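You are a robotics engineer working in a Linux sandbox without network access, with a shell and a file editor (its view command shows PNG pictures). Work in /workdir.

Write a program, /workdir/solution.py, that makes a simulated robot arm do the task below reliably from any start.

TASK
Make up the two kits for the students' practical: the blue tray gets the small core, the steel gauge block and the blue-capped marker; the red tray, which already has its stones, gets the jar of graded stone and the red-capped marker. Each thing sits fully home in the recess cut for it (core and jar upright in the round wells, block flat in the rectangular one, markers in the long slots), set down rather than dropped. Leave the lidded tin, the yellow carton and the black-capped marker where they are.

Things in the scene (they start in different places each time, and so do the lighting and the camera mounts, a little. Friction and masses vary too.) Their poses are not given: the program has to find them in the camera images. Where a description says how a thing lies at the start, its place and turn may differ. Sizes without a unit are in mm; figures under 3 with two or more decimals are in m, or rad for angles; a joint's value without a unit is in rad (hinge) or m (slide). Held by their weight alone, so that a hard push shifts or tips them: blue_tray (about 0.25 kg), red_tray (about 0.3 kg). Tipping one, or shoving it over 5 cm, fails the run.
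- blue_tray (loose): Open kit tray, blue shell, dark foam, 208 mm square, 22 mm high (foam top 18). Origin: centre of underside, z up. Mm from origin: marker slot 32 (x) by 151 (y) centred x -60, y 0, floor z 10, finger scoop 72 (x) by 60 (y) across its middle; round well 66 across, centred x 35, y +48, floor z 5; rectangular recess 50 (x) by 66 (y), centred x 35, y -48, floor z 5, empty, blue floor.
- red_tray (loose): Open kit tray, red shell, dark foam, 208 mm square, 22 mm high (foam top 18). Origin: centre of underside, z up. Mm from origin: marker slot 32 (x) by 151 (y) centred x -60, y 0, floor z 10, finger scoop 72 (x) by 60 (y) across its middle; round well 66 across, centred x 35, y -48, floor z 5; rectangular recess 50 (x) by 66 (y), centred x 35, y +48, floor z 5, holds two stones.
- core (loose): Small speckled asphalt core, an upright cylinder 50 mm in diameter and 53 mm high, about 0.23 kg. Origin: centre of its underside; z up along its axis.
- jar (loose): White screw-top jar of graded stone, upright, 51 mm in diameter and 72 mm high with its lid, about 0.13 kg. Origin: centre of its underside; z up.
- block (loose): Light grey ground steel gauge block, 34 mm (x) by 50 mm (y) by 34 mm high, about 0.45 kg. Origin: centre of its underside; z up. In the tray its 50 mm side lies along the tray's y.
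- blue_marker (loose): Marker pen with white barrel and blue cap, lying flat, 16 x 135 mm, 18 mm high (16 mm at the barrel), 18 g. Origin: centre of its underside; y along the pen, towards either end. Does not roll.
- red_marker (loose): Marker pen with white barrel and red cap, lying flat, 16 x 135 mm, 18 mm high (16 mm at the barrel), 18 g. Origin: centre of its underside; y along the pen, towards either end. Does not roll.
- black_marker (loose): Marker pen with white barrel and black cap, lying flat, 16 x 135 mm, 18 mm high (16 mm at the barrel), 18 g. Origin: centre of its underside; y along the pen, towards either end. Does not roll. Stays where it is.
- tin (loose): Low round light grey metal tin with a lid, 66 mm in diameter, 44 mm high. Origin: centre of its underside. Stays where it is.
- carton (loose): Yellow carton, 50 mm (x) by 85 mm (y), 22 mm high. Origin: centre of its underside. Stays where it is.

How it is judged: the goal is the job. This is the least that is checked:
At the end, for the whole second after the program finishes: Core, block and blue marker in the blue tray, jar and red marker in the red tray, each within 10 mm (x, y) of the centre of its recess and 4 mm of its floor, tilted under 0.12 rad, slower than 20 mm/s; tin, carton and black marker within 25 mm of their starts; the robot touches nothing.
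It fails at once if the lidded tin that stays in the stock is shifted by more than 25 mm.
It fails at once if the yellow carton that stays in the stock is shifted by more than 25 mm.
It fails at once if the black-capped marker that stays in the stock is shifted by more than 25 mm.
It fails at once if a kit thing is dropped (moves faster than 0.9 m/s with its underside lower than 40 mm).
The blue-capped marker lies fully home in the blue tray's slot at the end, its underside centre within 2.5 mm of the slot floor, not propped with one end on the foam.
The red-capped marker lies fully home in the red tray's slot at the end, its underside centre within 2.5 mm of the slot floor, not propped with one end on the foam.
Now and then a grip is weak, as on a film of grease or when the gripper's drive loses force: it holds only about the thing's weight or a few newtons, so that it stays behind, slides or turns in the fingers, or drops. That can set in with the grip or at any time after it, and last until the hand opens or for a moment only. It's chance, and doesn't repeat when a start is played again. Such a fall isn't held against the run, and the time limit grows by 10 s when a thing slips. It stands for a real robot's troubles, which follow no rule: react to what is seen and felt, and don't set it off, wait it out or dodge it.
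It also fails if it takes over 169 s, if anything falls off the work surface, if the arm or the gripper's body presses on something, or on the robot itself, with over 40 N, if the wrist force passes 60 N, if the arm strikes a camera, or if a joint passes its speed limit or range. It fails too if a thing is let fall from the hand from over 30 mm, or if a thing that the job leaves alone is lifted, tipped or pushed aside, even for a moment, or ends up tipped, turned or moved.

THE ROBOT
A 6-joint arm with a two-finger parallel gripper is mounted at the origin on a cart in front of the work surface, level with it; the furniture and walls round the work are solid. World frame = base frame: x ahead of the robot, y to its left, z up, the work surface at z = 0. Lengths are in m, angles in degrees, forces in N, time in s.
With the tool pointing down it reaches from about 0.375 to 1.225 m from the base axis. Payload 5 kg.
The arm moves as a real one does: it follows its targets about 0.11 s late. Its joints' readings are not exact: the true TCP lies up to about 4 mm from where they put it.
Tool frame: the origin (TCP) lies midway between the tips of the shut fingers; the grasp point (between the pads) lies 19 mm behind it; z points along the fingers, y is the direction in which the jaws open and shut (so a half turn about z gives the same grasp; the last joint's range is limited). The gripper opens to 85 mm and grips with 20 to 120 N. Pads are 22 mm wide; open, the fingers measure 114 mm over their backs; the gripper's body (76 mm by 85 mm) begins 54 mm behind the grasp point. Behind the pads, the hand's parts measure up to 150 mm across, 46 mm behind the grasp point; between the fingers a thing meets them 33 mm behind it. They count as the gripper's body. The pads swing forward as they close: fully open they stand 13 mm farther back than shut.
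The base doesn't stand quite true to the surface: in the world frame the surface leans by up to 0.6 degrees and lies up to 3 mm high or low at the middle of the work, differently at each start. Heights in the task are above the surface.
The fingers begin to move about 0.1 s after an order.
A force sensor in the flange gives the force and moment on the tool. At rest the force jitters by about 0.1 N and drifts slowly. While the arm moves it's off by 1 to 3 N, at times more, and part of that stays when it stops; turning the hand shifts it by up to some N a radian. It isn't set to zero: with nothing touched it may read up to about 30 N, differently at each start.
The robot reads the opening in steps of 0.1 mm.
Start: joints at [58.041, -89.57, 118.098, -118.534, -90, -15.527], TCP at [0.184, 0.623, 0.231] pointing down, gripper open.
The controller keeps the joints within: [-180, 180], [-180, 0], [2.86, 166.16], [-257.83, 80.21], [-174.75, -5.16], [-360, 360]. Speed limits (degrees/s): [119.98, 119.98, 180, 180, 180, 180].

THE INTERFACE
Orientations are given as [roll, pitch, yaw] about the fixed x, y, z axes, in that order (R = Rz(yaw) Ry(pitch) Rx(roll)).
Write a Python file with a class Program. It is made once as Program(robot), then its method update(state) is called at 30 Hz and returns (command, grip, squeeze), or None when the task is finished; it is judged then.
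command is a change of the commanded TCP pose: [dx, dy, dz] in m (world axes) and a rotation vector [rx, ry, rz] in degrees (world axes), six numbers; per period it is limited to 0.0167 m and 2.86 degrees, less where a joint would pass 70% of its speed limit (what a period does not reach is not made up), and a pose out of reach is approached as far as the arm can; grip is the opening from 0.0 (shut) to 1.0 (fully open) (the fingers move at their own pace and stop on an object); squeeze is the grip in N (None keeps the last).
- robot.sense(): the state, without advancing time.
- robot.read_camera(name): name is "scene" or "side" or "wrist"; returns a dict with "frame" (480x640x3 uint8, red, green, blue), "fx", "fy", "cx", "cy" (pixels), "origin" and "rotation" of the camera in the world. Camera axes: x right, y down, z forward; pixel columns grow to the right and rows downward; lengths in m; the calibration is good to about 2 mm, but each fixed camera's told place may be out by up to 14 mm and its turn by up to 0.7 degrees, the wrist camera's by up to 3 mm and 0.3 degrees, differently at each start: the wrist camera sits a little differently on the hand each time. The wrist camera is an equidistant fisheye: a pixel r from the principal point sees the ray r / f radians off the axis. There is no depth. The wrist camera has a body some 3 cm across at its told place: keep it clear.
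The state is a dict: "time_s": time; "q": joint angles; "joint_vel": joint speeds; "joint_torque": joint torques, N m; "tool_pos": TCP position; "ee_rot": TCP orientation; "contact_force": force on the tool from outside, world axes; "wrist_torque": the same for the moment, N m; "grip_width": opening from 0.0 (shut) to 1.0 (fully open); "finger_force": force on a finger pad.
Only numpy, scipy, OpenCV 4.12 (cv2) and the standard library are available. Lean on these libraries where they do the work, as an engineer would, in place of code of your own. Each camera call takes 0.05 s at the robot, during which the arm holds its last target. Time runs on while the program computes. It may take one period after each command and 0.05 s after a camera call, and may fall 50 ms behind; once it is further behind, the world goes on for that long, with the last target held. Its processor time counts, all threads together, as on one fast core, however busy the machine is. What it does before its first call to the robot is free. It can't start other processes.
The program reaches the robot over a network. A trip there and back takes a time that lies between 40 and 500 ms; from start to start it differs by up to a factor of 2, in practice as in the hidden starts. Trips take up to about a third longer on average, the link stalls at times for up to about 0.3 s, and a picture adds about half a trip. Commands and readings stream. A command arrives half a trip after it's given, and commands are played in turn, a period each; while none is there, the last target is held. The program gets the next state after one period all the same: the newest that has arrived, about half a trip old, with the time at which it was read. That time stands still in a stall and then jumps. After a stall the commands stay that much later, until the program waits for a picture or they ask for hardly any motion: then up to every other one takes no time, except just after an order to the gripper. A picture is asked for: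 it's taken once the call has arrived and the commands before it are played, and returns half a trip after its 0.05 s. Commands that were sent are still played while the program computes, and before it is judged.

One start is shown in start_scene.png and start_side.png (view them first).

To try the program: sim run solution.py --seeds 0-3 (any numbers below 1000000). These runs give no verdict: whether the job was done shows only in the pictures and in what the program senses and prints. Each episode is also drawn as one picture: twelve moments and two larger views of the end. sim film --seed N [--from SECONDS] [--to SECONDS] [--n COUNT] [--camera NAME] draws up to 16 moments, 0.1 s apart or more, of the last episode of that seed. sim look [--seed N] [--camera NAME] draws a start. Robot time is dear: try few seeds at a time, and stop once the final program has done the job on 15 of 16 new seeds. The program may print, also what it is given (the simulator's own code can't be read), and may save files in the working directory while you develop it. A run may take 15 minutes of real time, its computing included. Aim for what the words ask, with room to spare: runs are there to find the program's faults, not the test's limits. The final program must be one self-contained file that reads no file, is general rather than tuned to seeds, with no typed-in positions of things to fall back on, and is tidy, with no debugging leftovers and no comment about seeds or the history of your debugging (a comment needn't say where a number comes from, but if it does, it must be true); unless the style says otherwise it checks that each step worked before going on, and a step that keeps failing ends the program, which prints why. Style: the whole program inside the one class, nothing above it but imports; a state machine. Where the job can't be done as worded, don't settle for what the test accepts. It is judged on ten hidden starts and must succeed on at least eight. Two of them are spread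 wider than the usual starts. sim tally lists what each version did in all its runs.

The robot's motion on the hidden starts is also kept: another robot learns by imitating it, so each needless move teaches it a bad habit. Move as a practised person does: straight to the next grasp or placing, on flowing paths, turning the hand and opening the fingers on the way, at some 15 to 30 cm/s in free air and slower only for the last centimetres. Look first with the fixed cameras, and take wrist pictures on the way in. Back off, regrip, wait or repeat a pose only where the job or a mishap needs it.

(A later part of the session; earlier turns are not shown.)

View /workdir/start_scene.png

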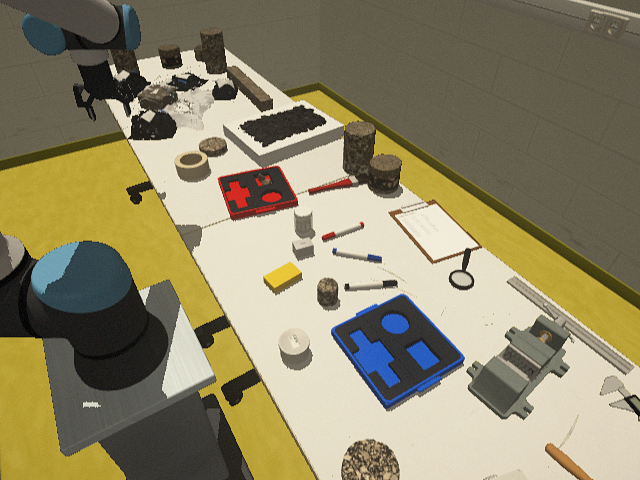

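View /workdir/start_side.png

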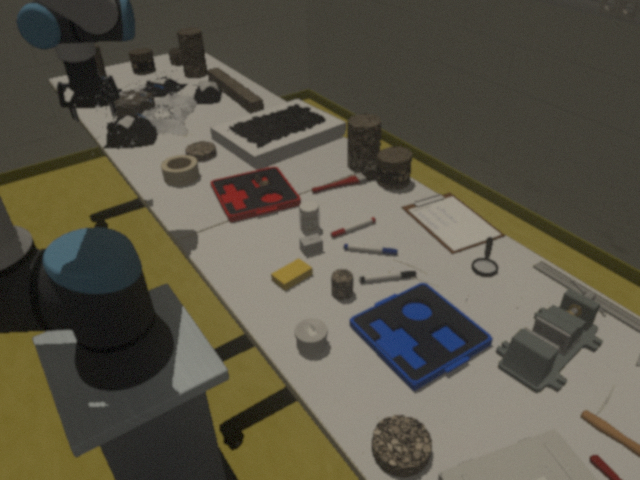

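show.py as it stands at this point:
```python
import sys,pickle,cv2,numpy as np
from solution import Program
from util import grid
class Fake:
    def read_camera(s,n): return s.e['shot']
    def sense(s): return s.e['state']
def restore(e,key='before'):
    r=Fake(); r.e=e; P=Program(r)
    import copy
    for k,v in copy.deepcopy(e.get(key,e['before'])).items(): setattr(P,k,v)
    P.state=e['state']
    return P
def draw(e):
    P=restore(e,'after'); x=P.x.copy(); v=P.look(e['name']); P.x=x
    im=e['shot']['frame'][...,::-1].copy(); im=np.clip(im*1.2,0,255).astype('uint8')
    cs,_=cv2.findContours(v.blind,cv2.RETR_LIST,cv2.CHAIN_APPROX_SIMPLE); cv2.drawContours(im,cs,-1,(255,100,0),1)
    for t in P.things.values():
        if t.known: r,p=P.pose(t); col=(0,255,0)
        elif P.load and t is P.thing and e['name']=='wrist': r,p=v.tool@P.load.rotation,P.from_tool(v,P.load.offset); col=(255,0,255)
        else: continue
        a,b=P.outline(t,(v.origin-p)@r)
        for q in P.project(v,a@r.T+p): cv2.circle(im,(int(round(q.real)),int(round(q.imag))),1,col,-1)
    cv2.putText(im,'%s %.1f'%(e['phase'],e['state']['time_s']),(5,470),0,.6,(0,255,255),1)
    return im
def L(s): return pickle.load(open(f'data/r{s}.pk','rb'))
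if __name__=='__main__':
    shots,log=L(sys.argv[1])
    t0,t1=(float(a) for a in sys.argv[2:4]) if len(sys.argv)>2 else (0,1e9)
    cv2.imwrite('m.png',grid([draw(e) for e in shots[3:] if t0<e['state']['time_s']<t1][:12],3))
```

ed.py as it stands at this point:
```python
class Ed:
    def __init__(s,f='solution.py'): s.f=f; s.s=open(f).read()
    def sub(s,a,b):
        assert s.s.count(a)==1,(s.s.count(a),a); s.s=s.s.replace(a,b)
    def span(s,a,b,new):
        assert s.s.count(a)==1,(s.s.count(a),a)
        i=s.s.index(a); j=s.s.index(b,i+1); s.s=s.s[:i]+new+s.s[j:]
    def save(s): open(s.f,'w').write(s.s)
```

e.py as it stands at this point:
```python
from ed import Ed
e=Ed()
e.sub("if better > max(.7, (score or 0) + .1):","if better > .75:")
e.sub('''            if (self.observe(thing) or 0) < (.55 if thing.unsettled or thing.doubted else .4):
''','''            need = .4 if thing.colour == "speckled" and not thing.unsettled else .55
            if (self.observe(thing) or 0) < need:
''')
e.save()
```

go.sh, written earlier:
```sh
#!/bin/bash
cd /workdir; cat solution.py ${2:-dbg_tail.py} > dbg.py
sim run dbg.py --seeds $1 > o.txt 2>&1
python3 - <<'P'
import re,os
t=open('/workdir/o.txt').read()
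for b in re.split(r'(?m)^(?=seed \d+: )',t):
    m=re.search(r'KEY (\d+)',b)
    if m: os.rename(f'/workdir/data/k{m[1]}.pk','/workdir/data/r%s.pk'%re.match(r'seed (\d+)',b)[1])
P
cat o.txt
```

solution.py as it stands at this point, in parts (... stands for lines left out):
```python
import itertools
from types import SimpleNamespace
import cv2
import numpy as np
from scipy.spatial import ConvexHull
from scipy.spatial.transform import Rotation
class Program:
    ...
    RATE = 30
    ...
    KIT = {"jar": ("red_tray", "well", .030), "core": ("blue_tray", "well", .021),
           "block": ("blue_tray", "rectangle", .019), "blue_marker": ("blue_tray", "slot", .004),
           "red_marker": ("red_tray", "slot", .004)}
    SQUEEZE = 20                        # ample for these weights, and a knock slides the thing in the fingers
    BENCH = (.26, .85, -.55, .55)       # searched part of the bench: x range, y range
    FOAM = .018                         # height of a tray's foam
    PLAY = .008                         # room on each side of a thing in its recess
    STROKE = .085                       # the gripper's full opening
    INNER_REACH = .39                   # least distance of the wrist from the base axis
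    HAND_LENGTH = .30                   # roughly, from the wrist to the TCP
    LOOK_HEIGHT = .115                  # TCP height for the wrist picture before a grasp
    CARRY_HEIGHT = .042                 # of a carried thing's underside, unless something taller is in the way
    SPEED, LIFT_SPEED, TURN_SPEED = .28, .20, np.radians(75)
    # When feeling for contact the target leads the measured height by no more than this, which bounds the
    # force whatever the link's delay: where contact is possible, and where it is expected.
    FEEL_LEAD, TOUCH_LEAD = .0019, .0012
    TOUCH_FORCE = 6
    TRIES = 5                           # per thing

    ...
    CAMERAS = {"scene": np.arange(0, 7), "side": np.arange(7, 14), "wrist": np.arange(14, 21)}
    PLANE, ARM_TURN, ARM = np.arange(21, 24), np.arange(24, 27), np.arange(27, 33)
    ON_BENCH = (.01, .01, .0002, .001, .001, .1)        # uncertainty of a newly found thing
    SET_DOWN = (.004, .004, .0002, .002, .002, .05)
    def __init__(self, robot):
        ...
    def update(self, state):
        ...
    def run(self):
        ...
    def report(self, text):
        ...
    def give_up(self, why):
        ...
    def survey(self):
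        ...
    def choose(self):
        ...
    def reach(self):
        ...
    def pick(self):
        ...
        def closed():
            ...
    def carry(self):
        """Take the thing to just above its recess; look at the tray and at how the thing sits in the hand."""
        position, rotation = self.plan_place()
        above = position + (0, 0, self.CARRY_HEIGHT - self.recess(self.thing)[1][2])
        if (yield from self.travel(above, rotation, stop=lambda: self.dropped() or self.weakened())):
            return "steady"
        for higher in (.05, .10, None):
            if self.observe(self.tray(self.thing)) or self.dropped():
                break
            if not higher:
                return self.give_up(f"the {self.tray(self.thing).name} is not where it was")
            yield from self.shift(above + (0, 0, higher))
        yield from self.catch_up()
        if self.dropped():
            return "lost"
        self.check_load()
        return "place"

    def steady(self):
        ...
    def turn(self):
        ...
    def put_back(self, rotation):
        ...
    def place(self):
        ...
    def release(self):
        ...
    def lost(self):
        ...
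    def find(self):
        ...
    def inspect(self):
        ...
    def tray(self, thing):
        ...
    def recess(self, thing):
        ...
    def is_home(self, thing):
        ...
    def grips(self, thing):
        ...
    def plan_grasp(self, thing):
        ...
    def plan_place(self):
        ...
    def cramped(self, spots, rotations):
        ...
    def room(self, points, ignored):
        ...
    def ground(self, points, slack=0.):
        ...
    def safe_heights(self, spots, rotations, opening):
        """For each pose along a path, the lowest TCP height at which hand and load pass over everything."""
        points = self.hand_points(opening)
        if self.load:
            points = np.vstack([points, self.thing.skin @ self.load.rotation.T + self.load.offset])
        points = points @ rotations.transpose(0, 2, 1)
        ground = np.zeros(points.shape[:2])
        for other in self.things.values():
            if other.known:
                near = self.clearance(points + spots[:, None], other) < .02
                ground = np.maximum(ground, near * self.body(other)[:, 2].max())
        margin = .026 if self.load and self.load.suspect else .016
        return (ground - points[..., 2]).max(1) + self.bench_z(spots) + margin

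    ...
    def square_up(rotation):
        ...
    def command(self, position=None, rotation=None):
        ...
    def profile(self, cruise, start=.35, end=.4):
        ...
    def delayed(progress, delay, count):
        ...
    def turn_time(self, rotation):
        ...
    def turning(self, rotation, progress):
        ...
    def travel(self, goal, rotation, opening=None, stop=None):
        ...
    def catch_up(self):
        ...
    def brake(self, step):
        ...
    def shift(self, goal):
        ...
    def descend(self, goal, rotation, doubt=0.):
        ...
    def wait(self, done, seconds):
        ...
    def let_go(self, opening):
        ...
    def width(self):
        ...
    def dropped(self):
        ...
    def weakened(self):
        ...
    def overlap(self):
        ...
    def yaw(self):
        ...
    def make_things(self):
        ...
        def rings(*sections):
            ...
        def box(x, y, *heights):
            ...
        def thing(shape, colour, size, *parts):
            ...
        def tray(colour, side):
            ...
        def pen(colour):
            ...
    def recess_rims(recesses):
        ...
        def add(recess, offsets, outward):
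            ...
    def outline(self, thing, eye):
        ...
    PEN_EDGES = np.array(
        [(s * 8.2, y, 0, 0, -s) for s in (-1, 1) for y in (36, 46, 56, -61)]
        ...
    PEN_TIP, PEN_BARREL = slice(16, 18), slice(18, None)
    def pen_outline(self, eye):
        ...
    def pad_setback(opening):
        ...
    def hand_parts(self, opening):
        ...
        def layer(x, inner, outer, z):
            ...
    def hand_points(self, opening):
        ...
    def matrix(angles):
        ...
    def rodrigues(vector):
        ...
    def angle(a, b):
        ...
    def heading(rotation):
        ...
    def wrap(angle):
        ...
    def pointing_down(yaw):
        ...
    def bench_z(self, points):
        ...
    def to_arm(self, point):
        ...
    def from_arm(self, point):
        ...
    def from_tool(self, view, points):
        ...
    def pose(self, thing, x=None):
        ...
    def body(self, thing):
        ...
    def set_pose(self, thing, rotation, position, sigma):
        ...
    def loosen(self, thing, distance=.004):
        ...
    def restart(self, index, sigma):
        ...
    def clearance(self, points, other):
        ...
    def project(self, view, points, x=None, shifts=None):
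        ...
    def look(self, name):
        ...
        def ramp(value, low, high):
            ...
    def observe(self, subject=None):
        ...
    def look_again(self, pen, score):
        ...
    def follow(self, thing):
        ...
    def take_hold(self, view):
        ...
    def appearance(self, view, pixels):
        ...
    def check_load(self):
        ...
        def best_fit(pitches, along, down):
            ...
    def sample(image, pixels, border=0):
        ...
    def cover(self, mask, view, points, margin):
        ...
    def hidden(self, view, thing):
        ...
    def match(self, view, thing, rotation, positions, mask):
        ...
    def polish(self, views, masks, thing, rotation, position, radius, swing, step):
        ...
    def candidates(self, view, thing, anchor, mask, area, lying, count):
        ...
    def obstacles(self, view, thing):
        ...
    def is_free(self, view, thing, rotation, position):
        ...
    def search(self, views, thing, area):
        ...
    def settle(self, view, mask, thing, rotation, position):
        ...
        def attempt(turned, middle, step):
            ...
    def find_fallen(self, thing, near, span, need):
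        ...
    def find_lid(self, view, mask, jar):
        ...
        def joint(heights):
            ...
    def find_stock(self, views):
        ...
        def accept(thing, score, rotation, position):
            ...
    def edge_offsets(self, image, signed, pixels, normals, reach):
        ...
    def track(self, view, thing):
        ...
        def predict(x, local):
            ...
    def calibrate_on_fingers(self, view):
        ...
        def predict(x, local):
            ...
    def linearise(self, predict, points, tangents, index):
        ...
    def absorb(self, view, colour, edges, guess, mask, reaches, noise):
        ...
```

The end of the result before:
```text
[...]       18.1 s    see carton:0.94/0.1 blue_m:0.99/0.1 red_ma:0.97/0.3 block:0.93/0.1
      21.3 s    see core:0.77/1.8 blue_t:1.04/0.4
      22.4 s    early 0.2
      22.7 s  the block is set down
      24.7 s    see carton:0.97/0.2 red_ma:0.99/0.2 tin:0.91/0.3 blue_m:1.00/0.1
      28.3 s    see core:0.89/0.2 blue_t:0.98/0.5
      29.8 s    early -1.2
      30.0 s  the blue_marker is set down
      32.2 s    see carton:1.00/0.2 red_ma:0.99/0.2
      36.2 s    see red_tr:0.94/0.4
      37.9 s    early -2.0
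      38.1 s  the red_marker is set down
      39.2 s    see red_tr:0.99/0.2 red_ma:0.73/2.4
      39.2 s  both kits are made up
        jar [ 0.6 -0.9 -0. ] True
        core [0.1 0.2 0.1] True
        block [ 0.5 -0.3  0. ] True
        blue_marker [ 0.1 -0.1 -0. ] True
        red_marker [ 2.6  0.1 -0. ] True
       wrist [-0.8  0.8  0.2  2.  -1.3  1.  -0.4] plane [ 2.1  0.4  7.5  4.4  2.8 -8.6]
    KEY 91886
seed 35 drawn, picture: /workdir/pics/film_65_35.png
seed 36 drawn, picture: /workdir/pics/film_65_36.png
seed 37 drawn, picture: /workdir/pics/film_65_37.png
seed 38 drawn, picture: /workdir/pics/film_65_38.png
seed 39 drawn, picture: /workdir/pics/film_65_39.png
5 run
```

```bash
cd /workdir && grep -A1 "has shifted" o.txt; export OMP_NUM_THREADS=1 OPENBLAS_NUM_THREADS=1; python3 - <<'P'
from show import *
ims=[]
for s,t in ((35,14.7),(37,14.3),(38,19.2)):
    shots,log=L(s); i=min(range(len(shots)),key=lambda i:abs(shots[i]['state']['time_s']-t))
    a,b=shots[i]['before']['load'],shots[i]['after']['load']
    print(s,(b.offset-a.offset)*1e3,np.degrees(Program.angle(a.rotation,b.rotation)),shots[i-1]['state']['grip_width']*85,shots[i]['state']['grip_width']*85)
    for k in (i-1,i): ims.append(cv2.resize(shots[k]['shot']['frame'][220:450,210:430,::-1],None,fx=2.5,fy=2.5))
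cv2.imwrite('m.png',np.vstack([np.hstack(ims[0::2]),np.hstack(ims[1::2])]))
P
```

View /workdir/m.png

```text
      14.7 s  the core has shifted in the fingers
      14.7 s    load [0. 0. 4.] doubt 6
--
      14.3 s  the core has shifted in the fingers
      14.3 s    load [-0.5  0.  17. ] doubt 6
--
      19.2 s  the core has shifted in the fingers
      19.2 s    load [0.5 0.  4. ] doubt 6
35 [0. 0. 4.] 1.7075472925031877e-06 49.347775175644024 49.347775175644024
37 [-0.5  0.  17. ] 2.4148365394514667e-06 49.347775175644024 48.94765807962529
38 [0.5 0.  4. ] 0.0 49.481147540983606 49.21440281030445
```

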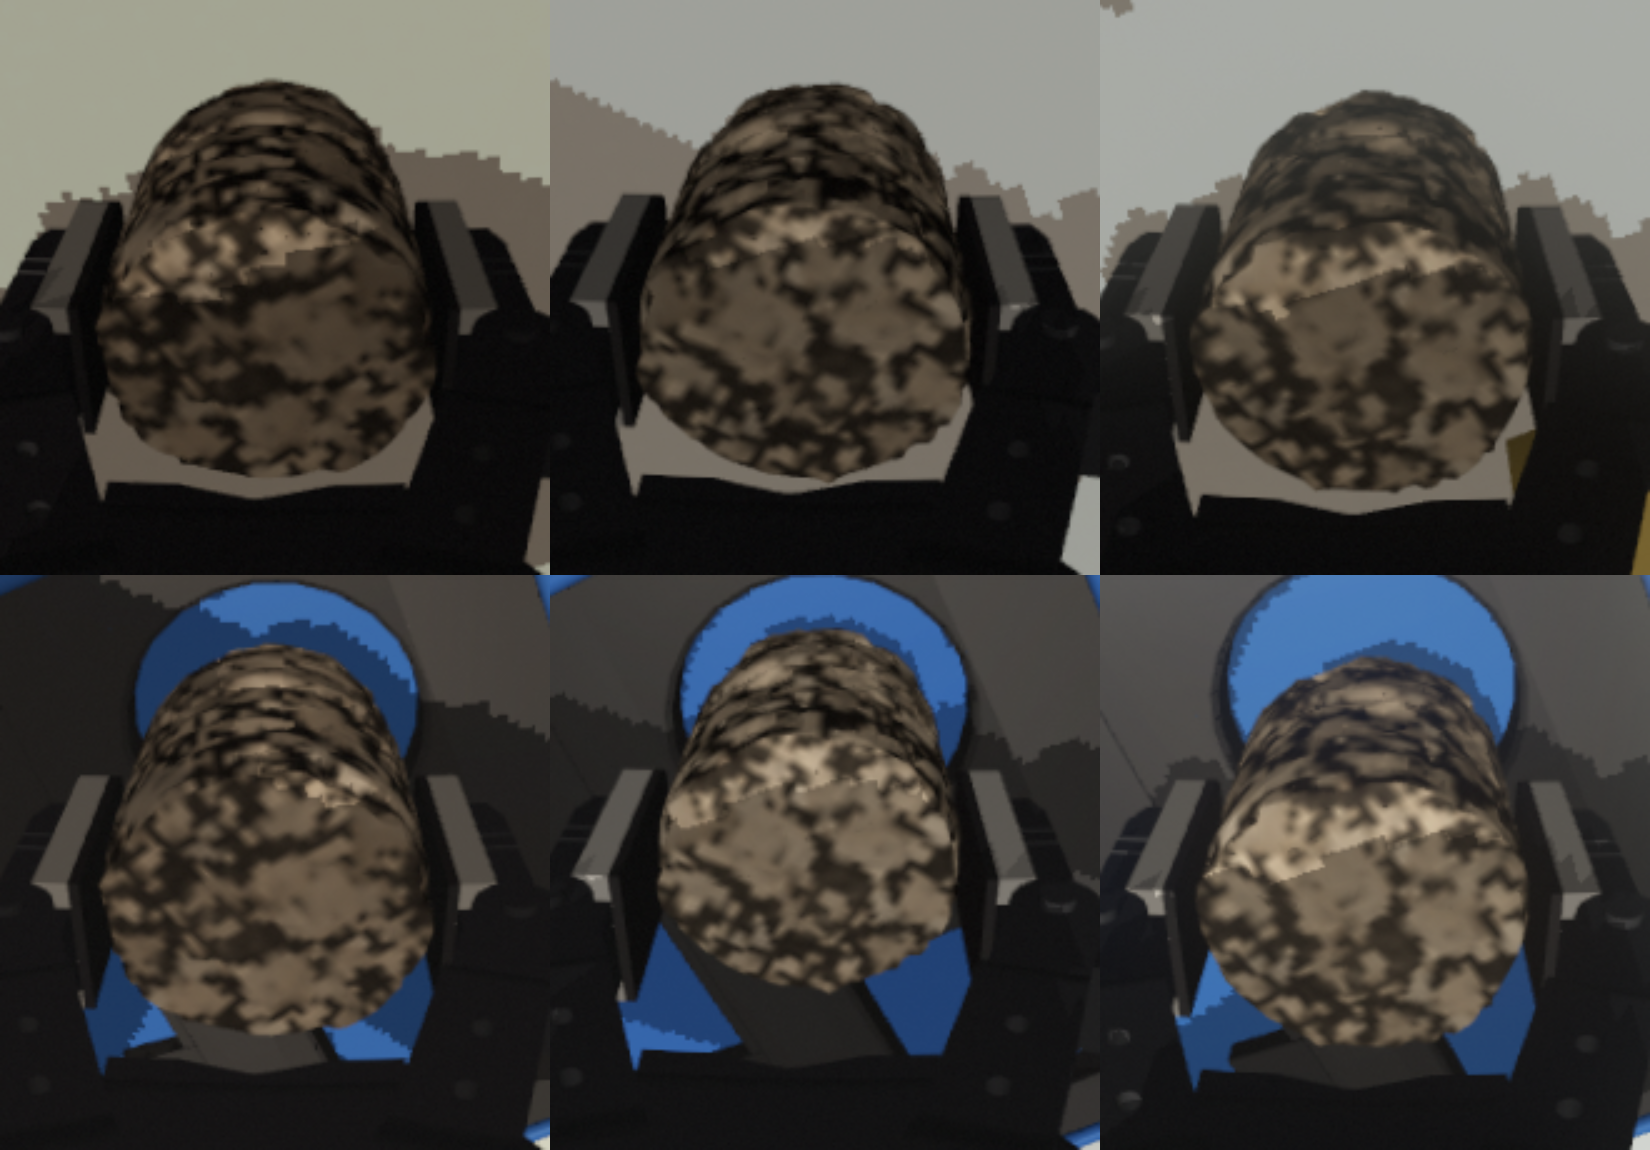

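```bash
cd /workdir && cat > e.py <<'E'
from ed import Ed
e=Ed()
e.sub('''    CARRY_HEIGHT = .042                 # of a carried thing's underside, unless something taller is in the way
''','')
e.sub('''        above = position + (0, 0, self.CARRY_HEIGHT - self.recess(self.thing)[1][2])
''','''        depth = self.tray(self.thing).size[2] - self.recess(self.thing)[1][2]
        above = position + (0, 0, depth + self.headroom() + .004)
''')
e.sub('''        margin = .026 if self.load and self.load.suspect else .016
        return (ground - points[..., 2]).max(1) + self.bench_z(spots) + margin
''','''        return (ground - points[..., 2]).max(1) + self.bench_z(spots) + self.headroom()

    def headroom(self):
        """Height to keep over other things; more with a load, for it may slide down in the fingers."""
        return .008 + min(self.overlap(), .022) if self.load else .016
''')
e.save()
E
python3 e.py; awk 'length>120{print FILENAME": "FNR": "length}' solution.py; ./go.sh 40-41 | grep -v "load \[\| see "; export OMP_NUM_THREADS=1; python3 - <<'P'
from show import *
import matplotlib; matplotlib.use('Agg'); import matplotlib.pyplot as plt
f,ax=plt.subplots(4,1,figsize=(18,11))
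for i,s in enumerate((40,41)):
    _,log=L(s); t=np.array([l['time_s'] for l in log]); p=np.array([l['tool_pos'] for l in log]); k=np.r_[True,np.diff(t)>0]; t,p=t[k],p[k]
    ax[2*i].plot(t[1:],np.linalg.norm(np.diff(p,axis=0),axis=1)/np.diff(t)); ax[2*i+1].plot(t,p[:,2]); ax[2*i+1].plot(t,np.array([l['grip_width']*.085 for l in log])[k])
plt.tight_layout(); plt.savefig('m.png')
P
```

View /workdir/m.png

```text
seed 40: ran (43.04 s, 1.09 s of it while the program computed)
  peaks (forces smoothed over 0.04 s; joint_speed as a share of its limit): {'wrist_N': 31.87, 'joint_speed': 0.3}
  printed:
       9.9 s    early -0.1
      10.2 s  the jar is set down
      16.8 s    early 0.1
      17.1 s  the core is set down
      25.0 s    early 1.0
      25.3 s  the block is set down
      32.7 s    early 1.2
      32.9 s  the blue_marker is set down
      40.2 s    early 0.3
      40.5 s  the red_marker is set down
      41.6 s  both kits are made up
        jar [-1.  -2.7 -0.1] True
        core [ 0.6 -1.2  0.1] True
        block [0.6 0.2 0. ] True
        blue_marker [ 0.1  0.1 -0. ] True
        red_marker [ 2.9 -0.2 -0. ] True
       wrist [ 2.  -0.1 -2.1  2.5  0.4  0.9 -1.3] plane [  2.   -6.9  -2.1   4.3  -0.6 -10. ]
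    KEY 109570
seed 41: ran (41.33 s, 1.23 s of it while the program computed)
  peaks (forces smoothed over 0.04 s; joint_speed as a share of its limit): {'wrist_N': 19.66, 'joint_speed': 0.5}
  printed:
       9.7 s    early -1.2
       9.9 s  the jar is set down
      17.5 s    early -0.7
      17.8 s  the core is set down
      23.9 s    early 0.4
      24.2 s  the block is set down
      31.4 s    early 0.1
      31.6 s  the blue_marker is set down
      38.6 s    early 0.1
      38.9 s  the red_marker is set down
      39.9 s  both kits are made up
        jar [ 1.3  0.  -0. ] True
        core [1.  0.  0.1] True
        block [ 0.5 -0.4  0. ] True
        blue_marker [ 0.1  0.  -0. ] True
        red_marker [ 2.7  1.  -0. ] True
       wrist [ 0.4  0.6  2.4  1.  -1.2  0.5  0.3] plane [ 3.4  3.  -8.7  2.6  1.5 -8.7]
    KEY 68605
seed 40 drawn, picture: /workdir/pics/film_67_40.png
seed 41 drawn, picture: /workdir/pics/film_67_41.png
2 run
Traceback (most recent call last):
  File "<stdin>", line 2, in <module>
ModuleNotFoundError: No module named 'matplotlib'
```

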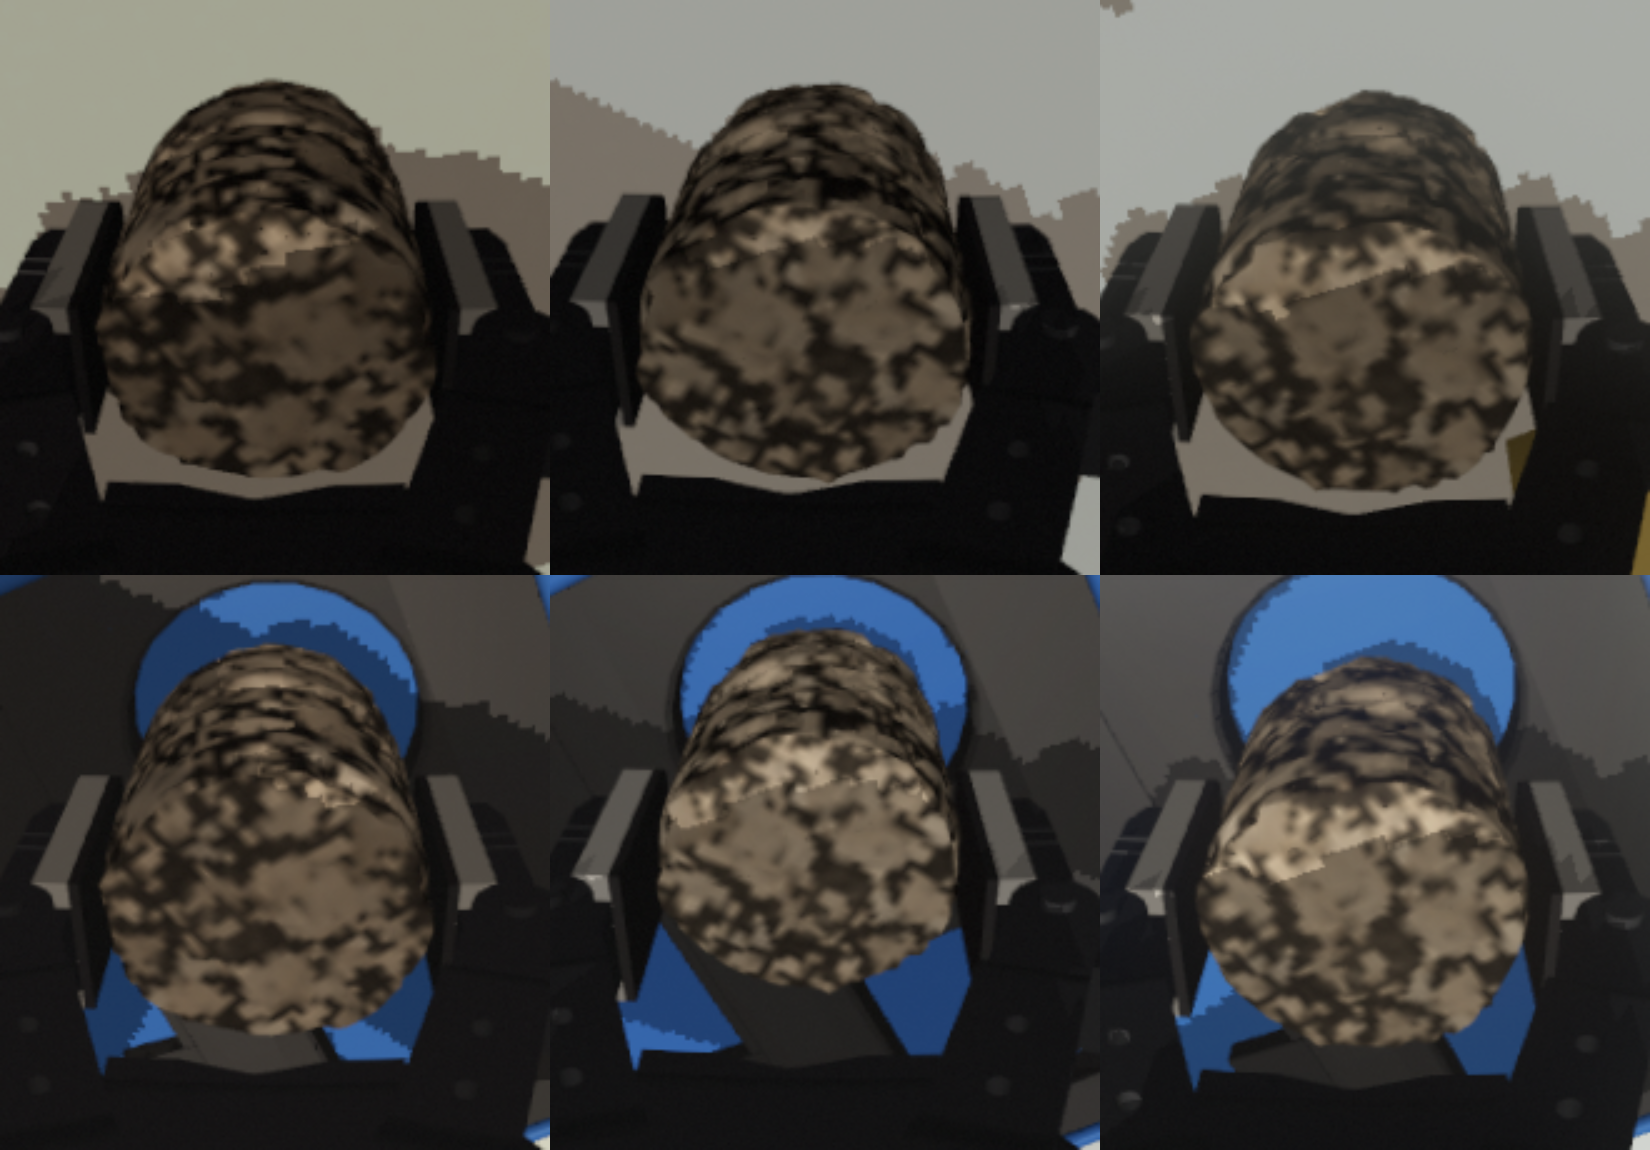

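```bash
cd /workdir && export OMP_NUM_THREADS=1; python3 - <<'P'
from show import *
im=np.full((900,1800,3),255,np.uint8)
for i,s in enumerate((40,41)):
    _,log=L(s); t=np.array([l['time_s'] for l in log]); p=np.array([l['tool_pos'] for l in log]); k=np.r_[True,np.diff(t)>0]; t,p=t[k],p[k]
    v=np.r_[0,np.linalg.norm(np.diff(p,axis=0),axis=1)/np.diff(t)]; y0=430+450*i
    for g in (0,.1,.2,.3): cv2.line(im,(0,int(y0-g*1100)),(1800,int(y0-g*1100)),(200,200,200))
    for y,c in ((v,(0,0,0)),(p[:,2],(255,0,0)),(np.array([l['grip_width']*.085 for l in log])[k],(0,0,255))):
        cv2.polylines(im,[np.c_[t*42,y0-y*1100].astype(np.int32)],False,c,1,cv2.LINE_AA)
cv2.imwrite('m.png',im)
P
```

View /workdir/m.png

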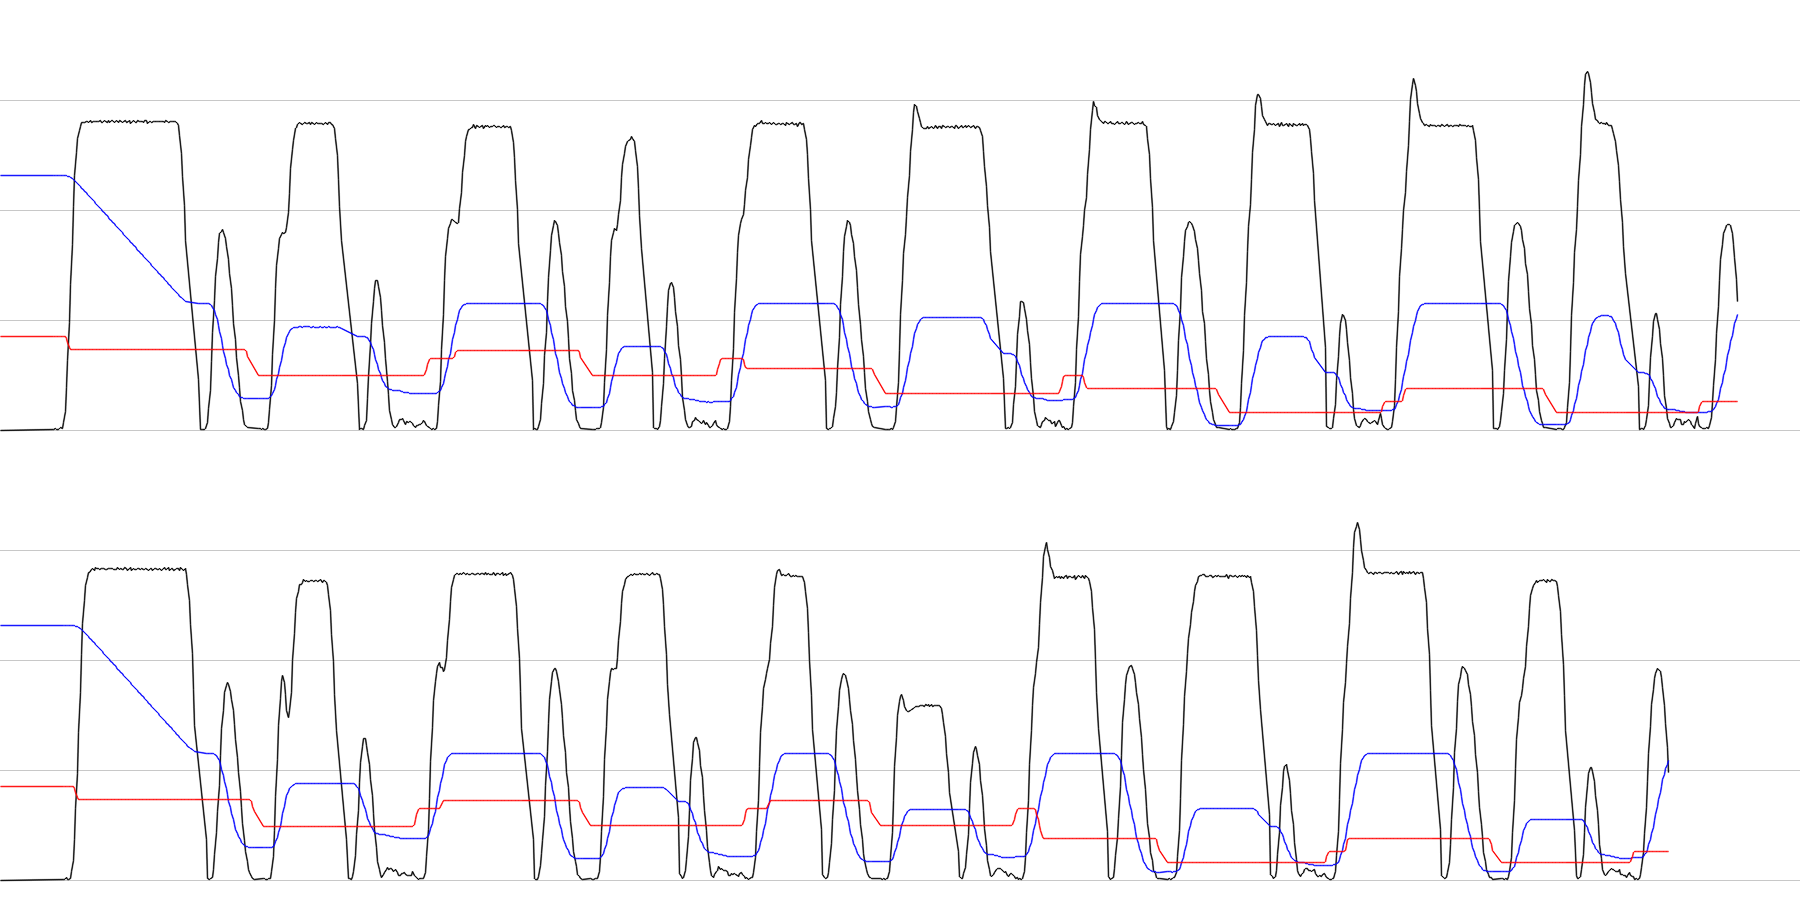

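```bash
cd /workdir && sed -n 1,290p solution.py; grep -n -i "seed\|debug\|todo\|open(" solution.py
```

```text
import itertools
from types import SimpleNamespace

import cv2
import numpy as np
from scipy.spatial import ConvexHull
from scipy.spatial.transform import Rotation


class Program:
    """Makes up the two kits.

    Seeing: every thing has an outline model. The fixed cameras find them all; each wrist picture
    refines them in one Kalman filter, which also estimates the cameras' errors and the bench's lean.
    Acting: a state machine. Each state returns the name of the next; one that takes time is a
    generator that yields one command per period.
    """

    RATE = 30
    # thing: (tray, recess, fingertip height above its underside), tallest first
    KIT = {"jar": ("red_tray", "well", .030), "core": ("blue_tray", "well", .021),
           "block": ("blue_tray", "rectangle", .019), "blue_marker": ("blue_tray", "slot", .004),
           "red_marker": ("red_tray", "slot", .004)}
    SQUEEZE = 20                        # ample for these weights, and a knock slides the thing in the fingers
    BENCH = (.26, .85, -.55, .55)       # searched part of the bench: x range, y range
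    FOAM = .018                         # height of a tray's foam
    PLAY = .008                         # room on each side of a thing in its recess
    STROKE = .085                       # the gripper's full opening
    INNER_REACH = .39                   # least distance of the wrist from the base axis
    HAND_LENGTH = .30                   # roughly, from the wrist to the TCP
    LOOK_HEIGHT = .115                  # TCP height for the wrist picture before a grasp
    SPEED, LIFT_SPEED, TURN_SPEED = .28, .20, np.radians(75)
    # When feeling for contact the target leads the measured height by no more than this, which bounds the
    # force whatever the link's delay: where contact is possible, and where it is expected.
    FEEL_LEAD, TOUCH_LEAD = .0019, .0012
    TOUCH_FORCE = 6
    TRIES = 5                           # per thing

    # Layout of the filter's state: per camera (shift, turn, focal scale), the bench plane, the arm's lasting
    # turn error, its further (shift, turn) error at the latest wrist picture, then (shift, turn) per thing.
    CAMERAS = {"scene": np.arange(0, 7), "side": np.arange(7, 14), "wrist": np.arange(14, 21)}
    PLANE, ARM_TURN, ARM = np.arange(21, 24), np.arange(24, 27), np.arange(27, 33)
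    ON_BENCH = (.01, .01, .0002, .001, .001, .1)        # uncertainty of a newly found thing
    SET_DOWN = (.004, .004, .0002, .002, .002, .05)

    def __init__(self, robot):
        cv2.setNumThreads(1)
        self.robot = robot
        self.things = self.make_things()
        fixed = np.r_[[.008] * 3, [.007] * 3, .004]
        wrist = np.r_[[.002] * 3, [.003] * 3, .002]
        sigma = np.r_[fixed, fixed, wrist, .003, .007, .007, .004, .004, .008, np.ones(6 + 6 * len(self.things))]
        self.x, self.cov = np.zeros(len(sigma)), np.diag(sigma ** 2)
        self.state = self.position = self.rotation = self.mount = self.view = None
        self.opening, self.stale = self.STROKE, 0
        self.thing = self.grasp = self.load = None
        self.states = {"survey": self.survey, "choose": self.choose, "reach": self.reach, "pick": self.pick,
                       "carry": self.carry, "place": self.place, "release": self.release, "inspect": self.inspect,
                       "steady": self.steady, "lost": self.lost, "find": self.find, "turn": self.turn}
        self.phase = "survey"
        self.commands = self.run()

    def update(self, state):
        self.stale = self.stale + 1 if self.state and state["time_s"] <= self.state["time_s"] else 0
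        self.state = state
        return next(self.commands, None)

    def run(self):
        while self.phase not in ("done", "failed"):
            outcome = self.states[self.phase]()
            self.phase = outcome if isinstance(outcome, str) else (yield from outcome)

    def report(self, text):
        print(f"{self.state['time_s']:6.1f} s  {text}")

    def give_up(self, why):
        self.report(f"stopping: {why}")
        return "failed"

    # ------------------------------------------------------------------ states

    def survey(self):
        """Find the trays and the stock with the fixed cameras."""
        self.position = np.array(self.state["tool_pos"])
        self.rotation = self.matrix(self.state["ee_rot"])
        self.calibrate_on_fingers(self.look("wrist"))
        for _ in range(3):
            self.find_stock([self.look("scene"), self.look("side")])
            yield self.command()
            if self.things["blue_tray"].known and self.things["red_tray"].known:
                return "choose"
        return self.give_up("the two trays were not found")

    def choose(self):
        """Take the tallest thing left, unless it is unseen or hemmed in and another is not."""
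        left = [self.things[name] for name in self.KIT if not self.things[name].placed]
        if not left:
            return "inspect"
        best = None
        for thing in (t for t in left if t.known):
            grasp = self.plan_grasp(thing)
            if best is None or grasp.room > best[1].room:
                best = thing, grasp
            if grasp.room > .004:
                break
        self.thing, self.grasp = best or (left[0], None)
        self.thing.tries += 1
        if self.thing.tries > self.TRIES:
            return self.give_up(f"the {self.thing.name} is still not home after {self.TRIES} tries")
        return "reach" if best else "find"

    def reach(self):
        """Travel to above the thing and take a wrist picture; again if the plan changes or the thing still rolls."""
        thing = self.thing
        for _ in range(4):
            above = np.r_[self.grasp.position[:2], max(self.LOOK_HEIGHT, self.grasp.position[2] + .08)]
            yield from self.travel(above, self.grasp.level, self.grasp.opening)
            before = self.pose(thing)[1]
            need = .4 if thing.colour == "speckled" and not thing.unsettled else .55
            if (self.observe(thing) or 0) < need:
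                self.report(f"the {thing.name} is not where it was expected")
                thing.last_seen = before
                return "find"
            yield from self.catch_up()
            self.grasp = self.plan_grasp(thing)
            rotation, position = self.pose(thing)
            moved = np.linalg.norm(position - before)
            if rotation[2, 2] < .7 and moved > .002:
                self.loosen(thing)
            elif moved < .04 and self.angle(self.grasp.level, self.rotation) < .5:
                break
        return "pick"

    def pick(self):
        """Come down round the thing, close, and check the width of what is held."""
        thing, grasp = self.thing, self.grasp
        self.opening = grasp.opening
        doubt = .04 if grasp.room < -.002 else .012 if thing.astray else 0
        if (yield from self.descend(grasp.position, grasp.rotation, doubt)):
            early = self.position[2] - grasp.position[2]
            yield from self.shift(self.position + (0, 0, .002))
            if early > .005:
                self.report(f"the fingers met something beside the {thing.name}")
                return "choose"
        self.opening = 0.
        yield from self.wait(lambda: False, .25)
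        view = self.look("wrist")       # while the fingers close: the thing as it sits in the hand
        widths = [1., self.width()]

        def closed():
            if not self.stale:
                widths.append(self.width())
            return widths[-1] < .003 or self.state["finger_force"] > 1 and abs(widths[-1] - widths[-2]) < .001

        yield from self.wait(closed, 1.5)
        yield from self.catch_up()
        if abs(self.width() - grasp.width) > .005:
            self.report(f"the grip on the {thing.name} is {self.width() * 1e3:.0f} mm wide")
            yield from self.let_go(grasp.opening)
            thing.last_seen = self.pose(thing)[1]
            return "find"
        self.take_hold(view)
        return "carry" if self.load.rotation[2, 2] < -.4 else "turn"

    def carry(self):
        """Take the thing to just above its recess; look at the tray and at how the thing sits in the hand."""
        position, rotation = self.plan_place()
        depth = self.tray(self.thing).size[2] - self.recess(self.thing)[1][2]
        above = position + (0, 0, depth + self.headroom() + .004)
        if (yield from self.travel(above, rotation, stop=lambda: self.dropped() or self.weakened())):
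            return "steady"
        for higher in (.05, .10, None):
            if self.observe(self.tray(self.thing)) or self.dropped():
                break
            if not higher:
                return self.give_up(f"the {self.tray(self.thing).name} is not where it was")
            yield from self.shift(above + (0, 0, higher))
        yield from self.catch_up()
        if self.dropped():
            return "lost"
        self.check_load()
        return "place"

    def steady(self):
        """The grip has weakened. Just off the bench, put the thing back for a new grip; else go on with care."""
        thing, grasp = self.thing, self.grasp
        if self.dropped() or (yield from self.wait(self.dropped, .35)):
            return "lost"
        self.report(f"the grip on the {thing.name} has weakened")
        if np.linalg.norm((self.position - grasp.position)[:2]) > .05:
            self.observe()
            self.check_load()
            return "carry"
        return (yield from self.put_back(grasp.rotation))

    def turn(self):
        """A toppled thing's top points at the base, where the hand cannot lean: lay it down turned away."""
        top, (x, y, _) = self.rotation @ self.load.rotation[:, 2], self.position
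        inward = self.wrap(np.arctan2(top[1], top[0]) - np.arctan2(y, x))
        rotation = self.rodrigues((0, 0, np.clip(inward, -1.3, 1.3) - inward)) @ self.rotation
        yield from self.travel(self.position + (0, 0, .03), rotation)
        return (yield from self.put_back(rotation))

    def put_back(self, rotation):
        """Set the held thing down by feel where it was picked up; returns the next state."""
        thing = self.thing
        yield from self.descend(self.grasp.position, rotation, self.overlap())
        if self.dropped():
            return "lost"
        yield from self.let_go(self.grasp.opening)
        turn = rotation @ self.grasp.rotation.T
        axes, position = self.pose(thing)
        pivot = self.from_arm(self.grasp.position)
        self.set_pose(thing, turn @ axes, pivot + turn @ (position - pivot), self.SET_DOWN)
        self.load, thing.unsettled = None, True
        return "choose"

    def place(self):
        """Lower the thing into its recess until the floor is felt."""
        position, rotation = self.plan_place()
        self.load.force = self.state["finger_force"]
        pushed = yield from self.descend(position, rotation, self.load.doubt)
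        if self.dropped():
            return "lost"
        early = self.position[2] - position[2]
        if early > .0065 and not self.load.retries:
            self.report(f"the {self.thing.name} touched down {early * 1e3:.0f} mm early")
            self.load.retries, self.load.suspect = 1, True
            return "carry"
        self.weakened()
        self.thing.checked = pushed and early < .0035 and not self.load.suspect
        return "release"

    def release(self):
        """Open the fingers a little. Unless the floor was felt at the right depth, look at the result."""
        thing = self.thing
        rotation = self.rotation @ self.load.rotation
        position = self.from_arm(self.position + self.rotation @ self.load.offset)
        position[2] = self.recess(thing)[1][2]
        yield from self.let_go(self.load.width + (.010 if thing.shape == "pen" else .016))
        self.set_pose(thing, self.rodrigues((0, 0, self.heading(rotation))), position, self.SET_DOWN)
        self.load, thing.placed, thing.last_seen = None, True, position
        self.report(f"the {thing.name} is set down")
        return "choose" if thing.checked else "find"

    def lost(self):
        """The fingers closed on nothing: the thing stayed behind, or fell where the hand then was."""
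        thing = self.thing
        self.report(f"the {thing.name} slipped out of the fingers")
        self.load, thing.unsettled = None, True
        if np.linalg.norm((thing.last_seen - self.pose(thing)[1])[:2]) < .012:
            self.set_pose(thing, *self.pose(thing), self.SET_DOWN)
            return "choose"
        for other in self.things.values():      # the fall may have nudged its neighbours
            if other.known and self.clearance(thing.last_seen, other) < .1:
                self.loosen(other)
        return "find"

    def find(self):
        """Look for the thing with the wrist camera, first where it was last seen, then more widely."""
        thing = self.thing
        stock = (self.pose(self.things["blue_tray"])[1] + self.pose(self.things["red_tray"])[1]) / 2
        near = stock if thing.last_seen is None else thing.last_seen
        for spot, height, turn, span, need in ((near, .14, 0, .09, .62), (near, .24, 1.2, .2, .53),
                                               (stock, .28, -1.2, .3, .45)):
            spot = spot * max(1, self.INNER_REACH / np.linalg.norm(spot[:2]))
            yaw = self.yaw() + turn * np.sign(self.state["q"][5])
            yield from self.travel(np.r_[spot[:2], height], self.pointing_down(yaw), self.STROKE)
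            thing.known = thing.placed = thing.checked = False
            self.observe()
            if self.find_fallen(thing, spot, span, need):
                thing.placed = thing.checked = self.is_home(thing)
                thing.unsettled, thing.astray = False, True
                self.report(f"the {thing.name} is {'home' if thing.placed else 'found'}")
                return "choose"
        return self.give_up(f"the {thing.name} cannot be found")

    def inspect(self):
        """Rise clear of the work; look again at any thing that a later picture has put in doubt."""
        yield from self.shift(np.r_[self.position[:2], max(self.position[2], self.LOOK_HEIGHT)])
        self.observe()
        for thing in (self.things[name] for name in self.KIT):
            if not thing.checked and thing.tries < self.TRIES:
                self.thing, thing.tries = thing, thing.tries + 1
                return "find"
            if not thing.checked:
                return self.give_up(f"the {thing.name} does not seem to stay home")
        self.report("both kits are made up")
        return "done"
```

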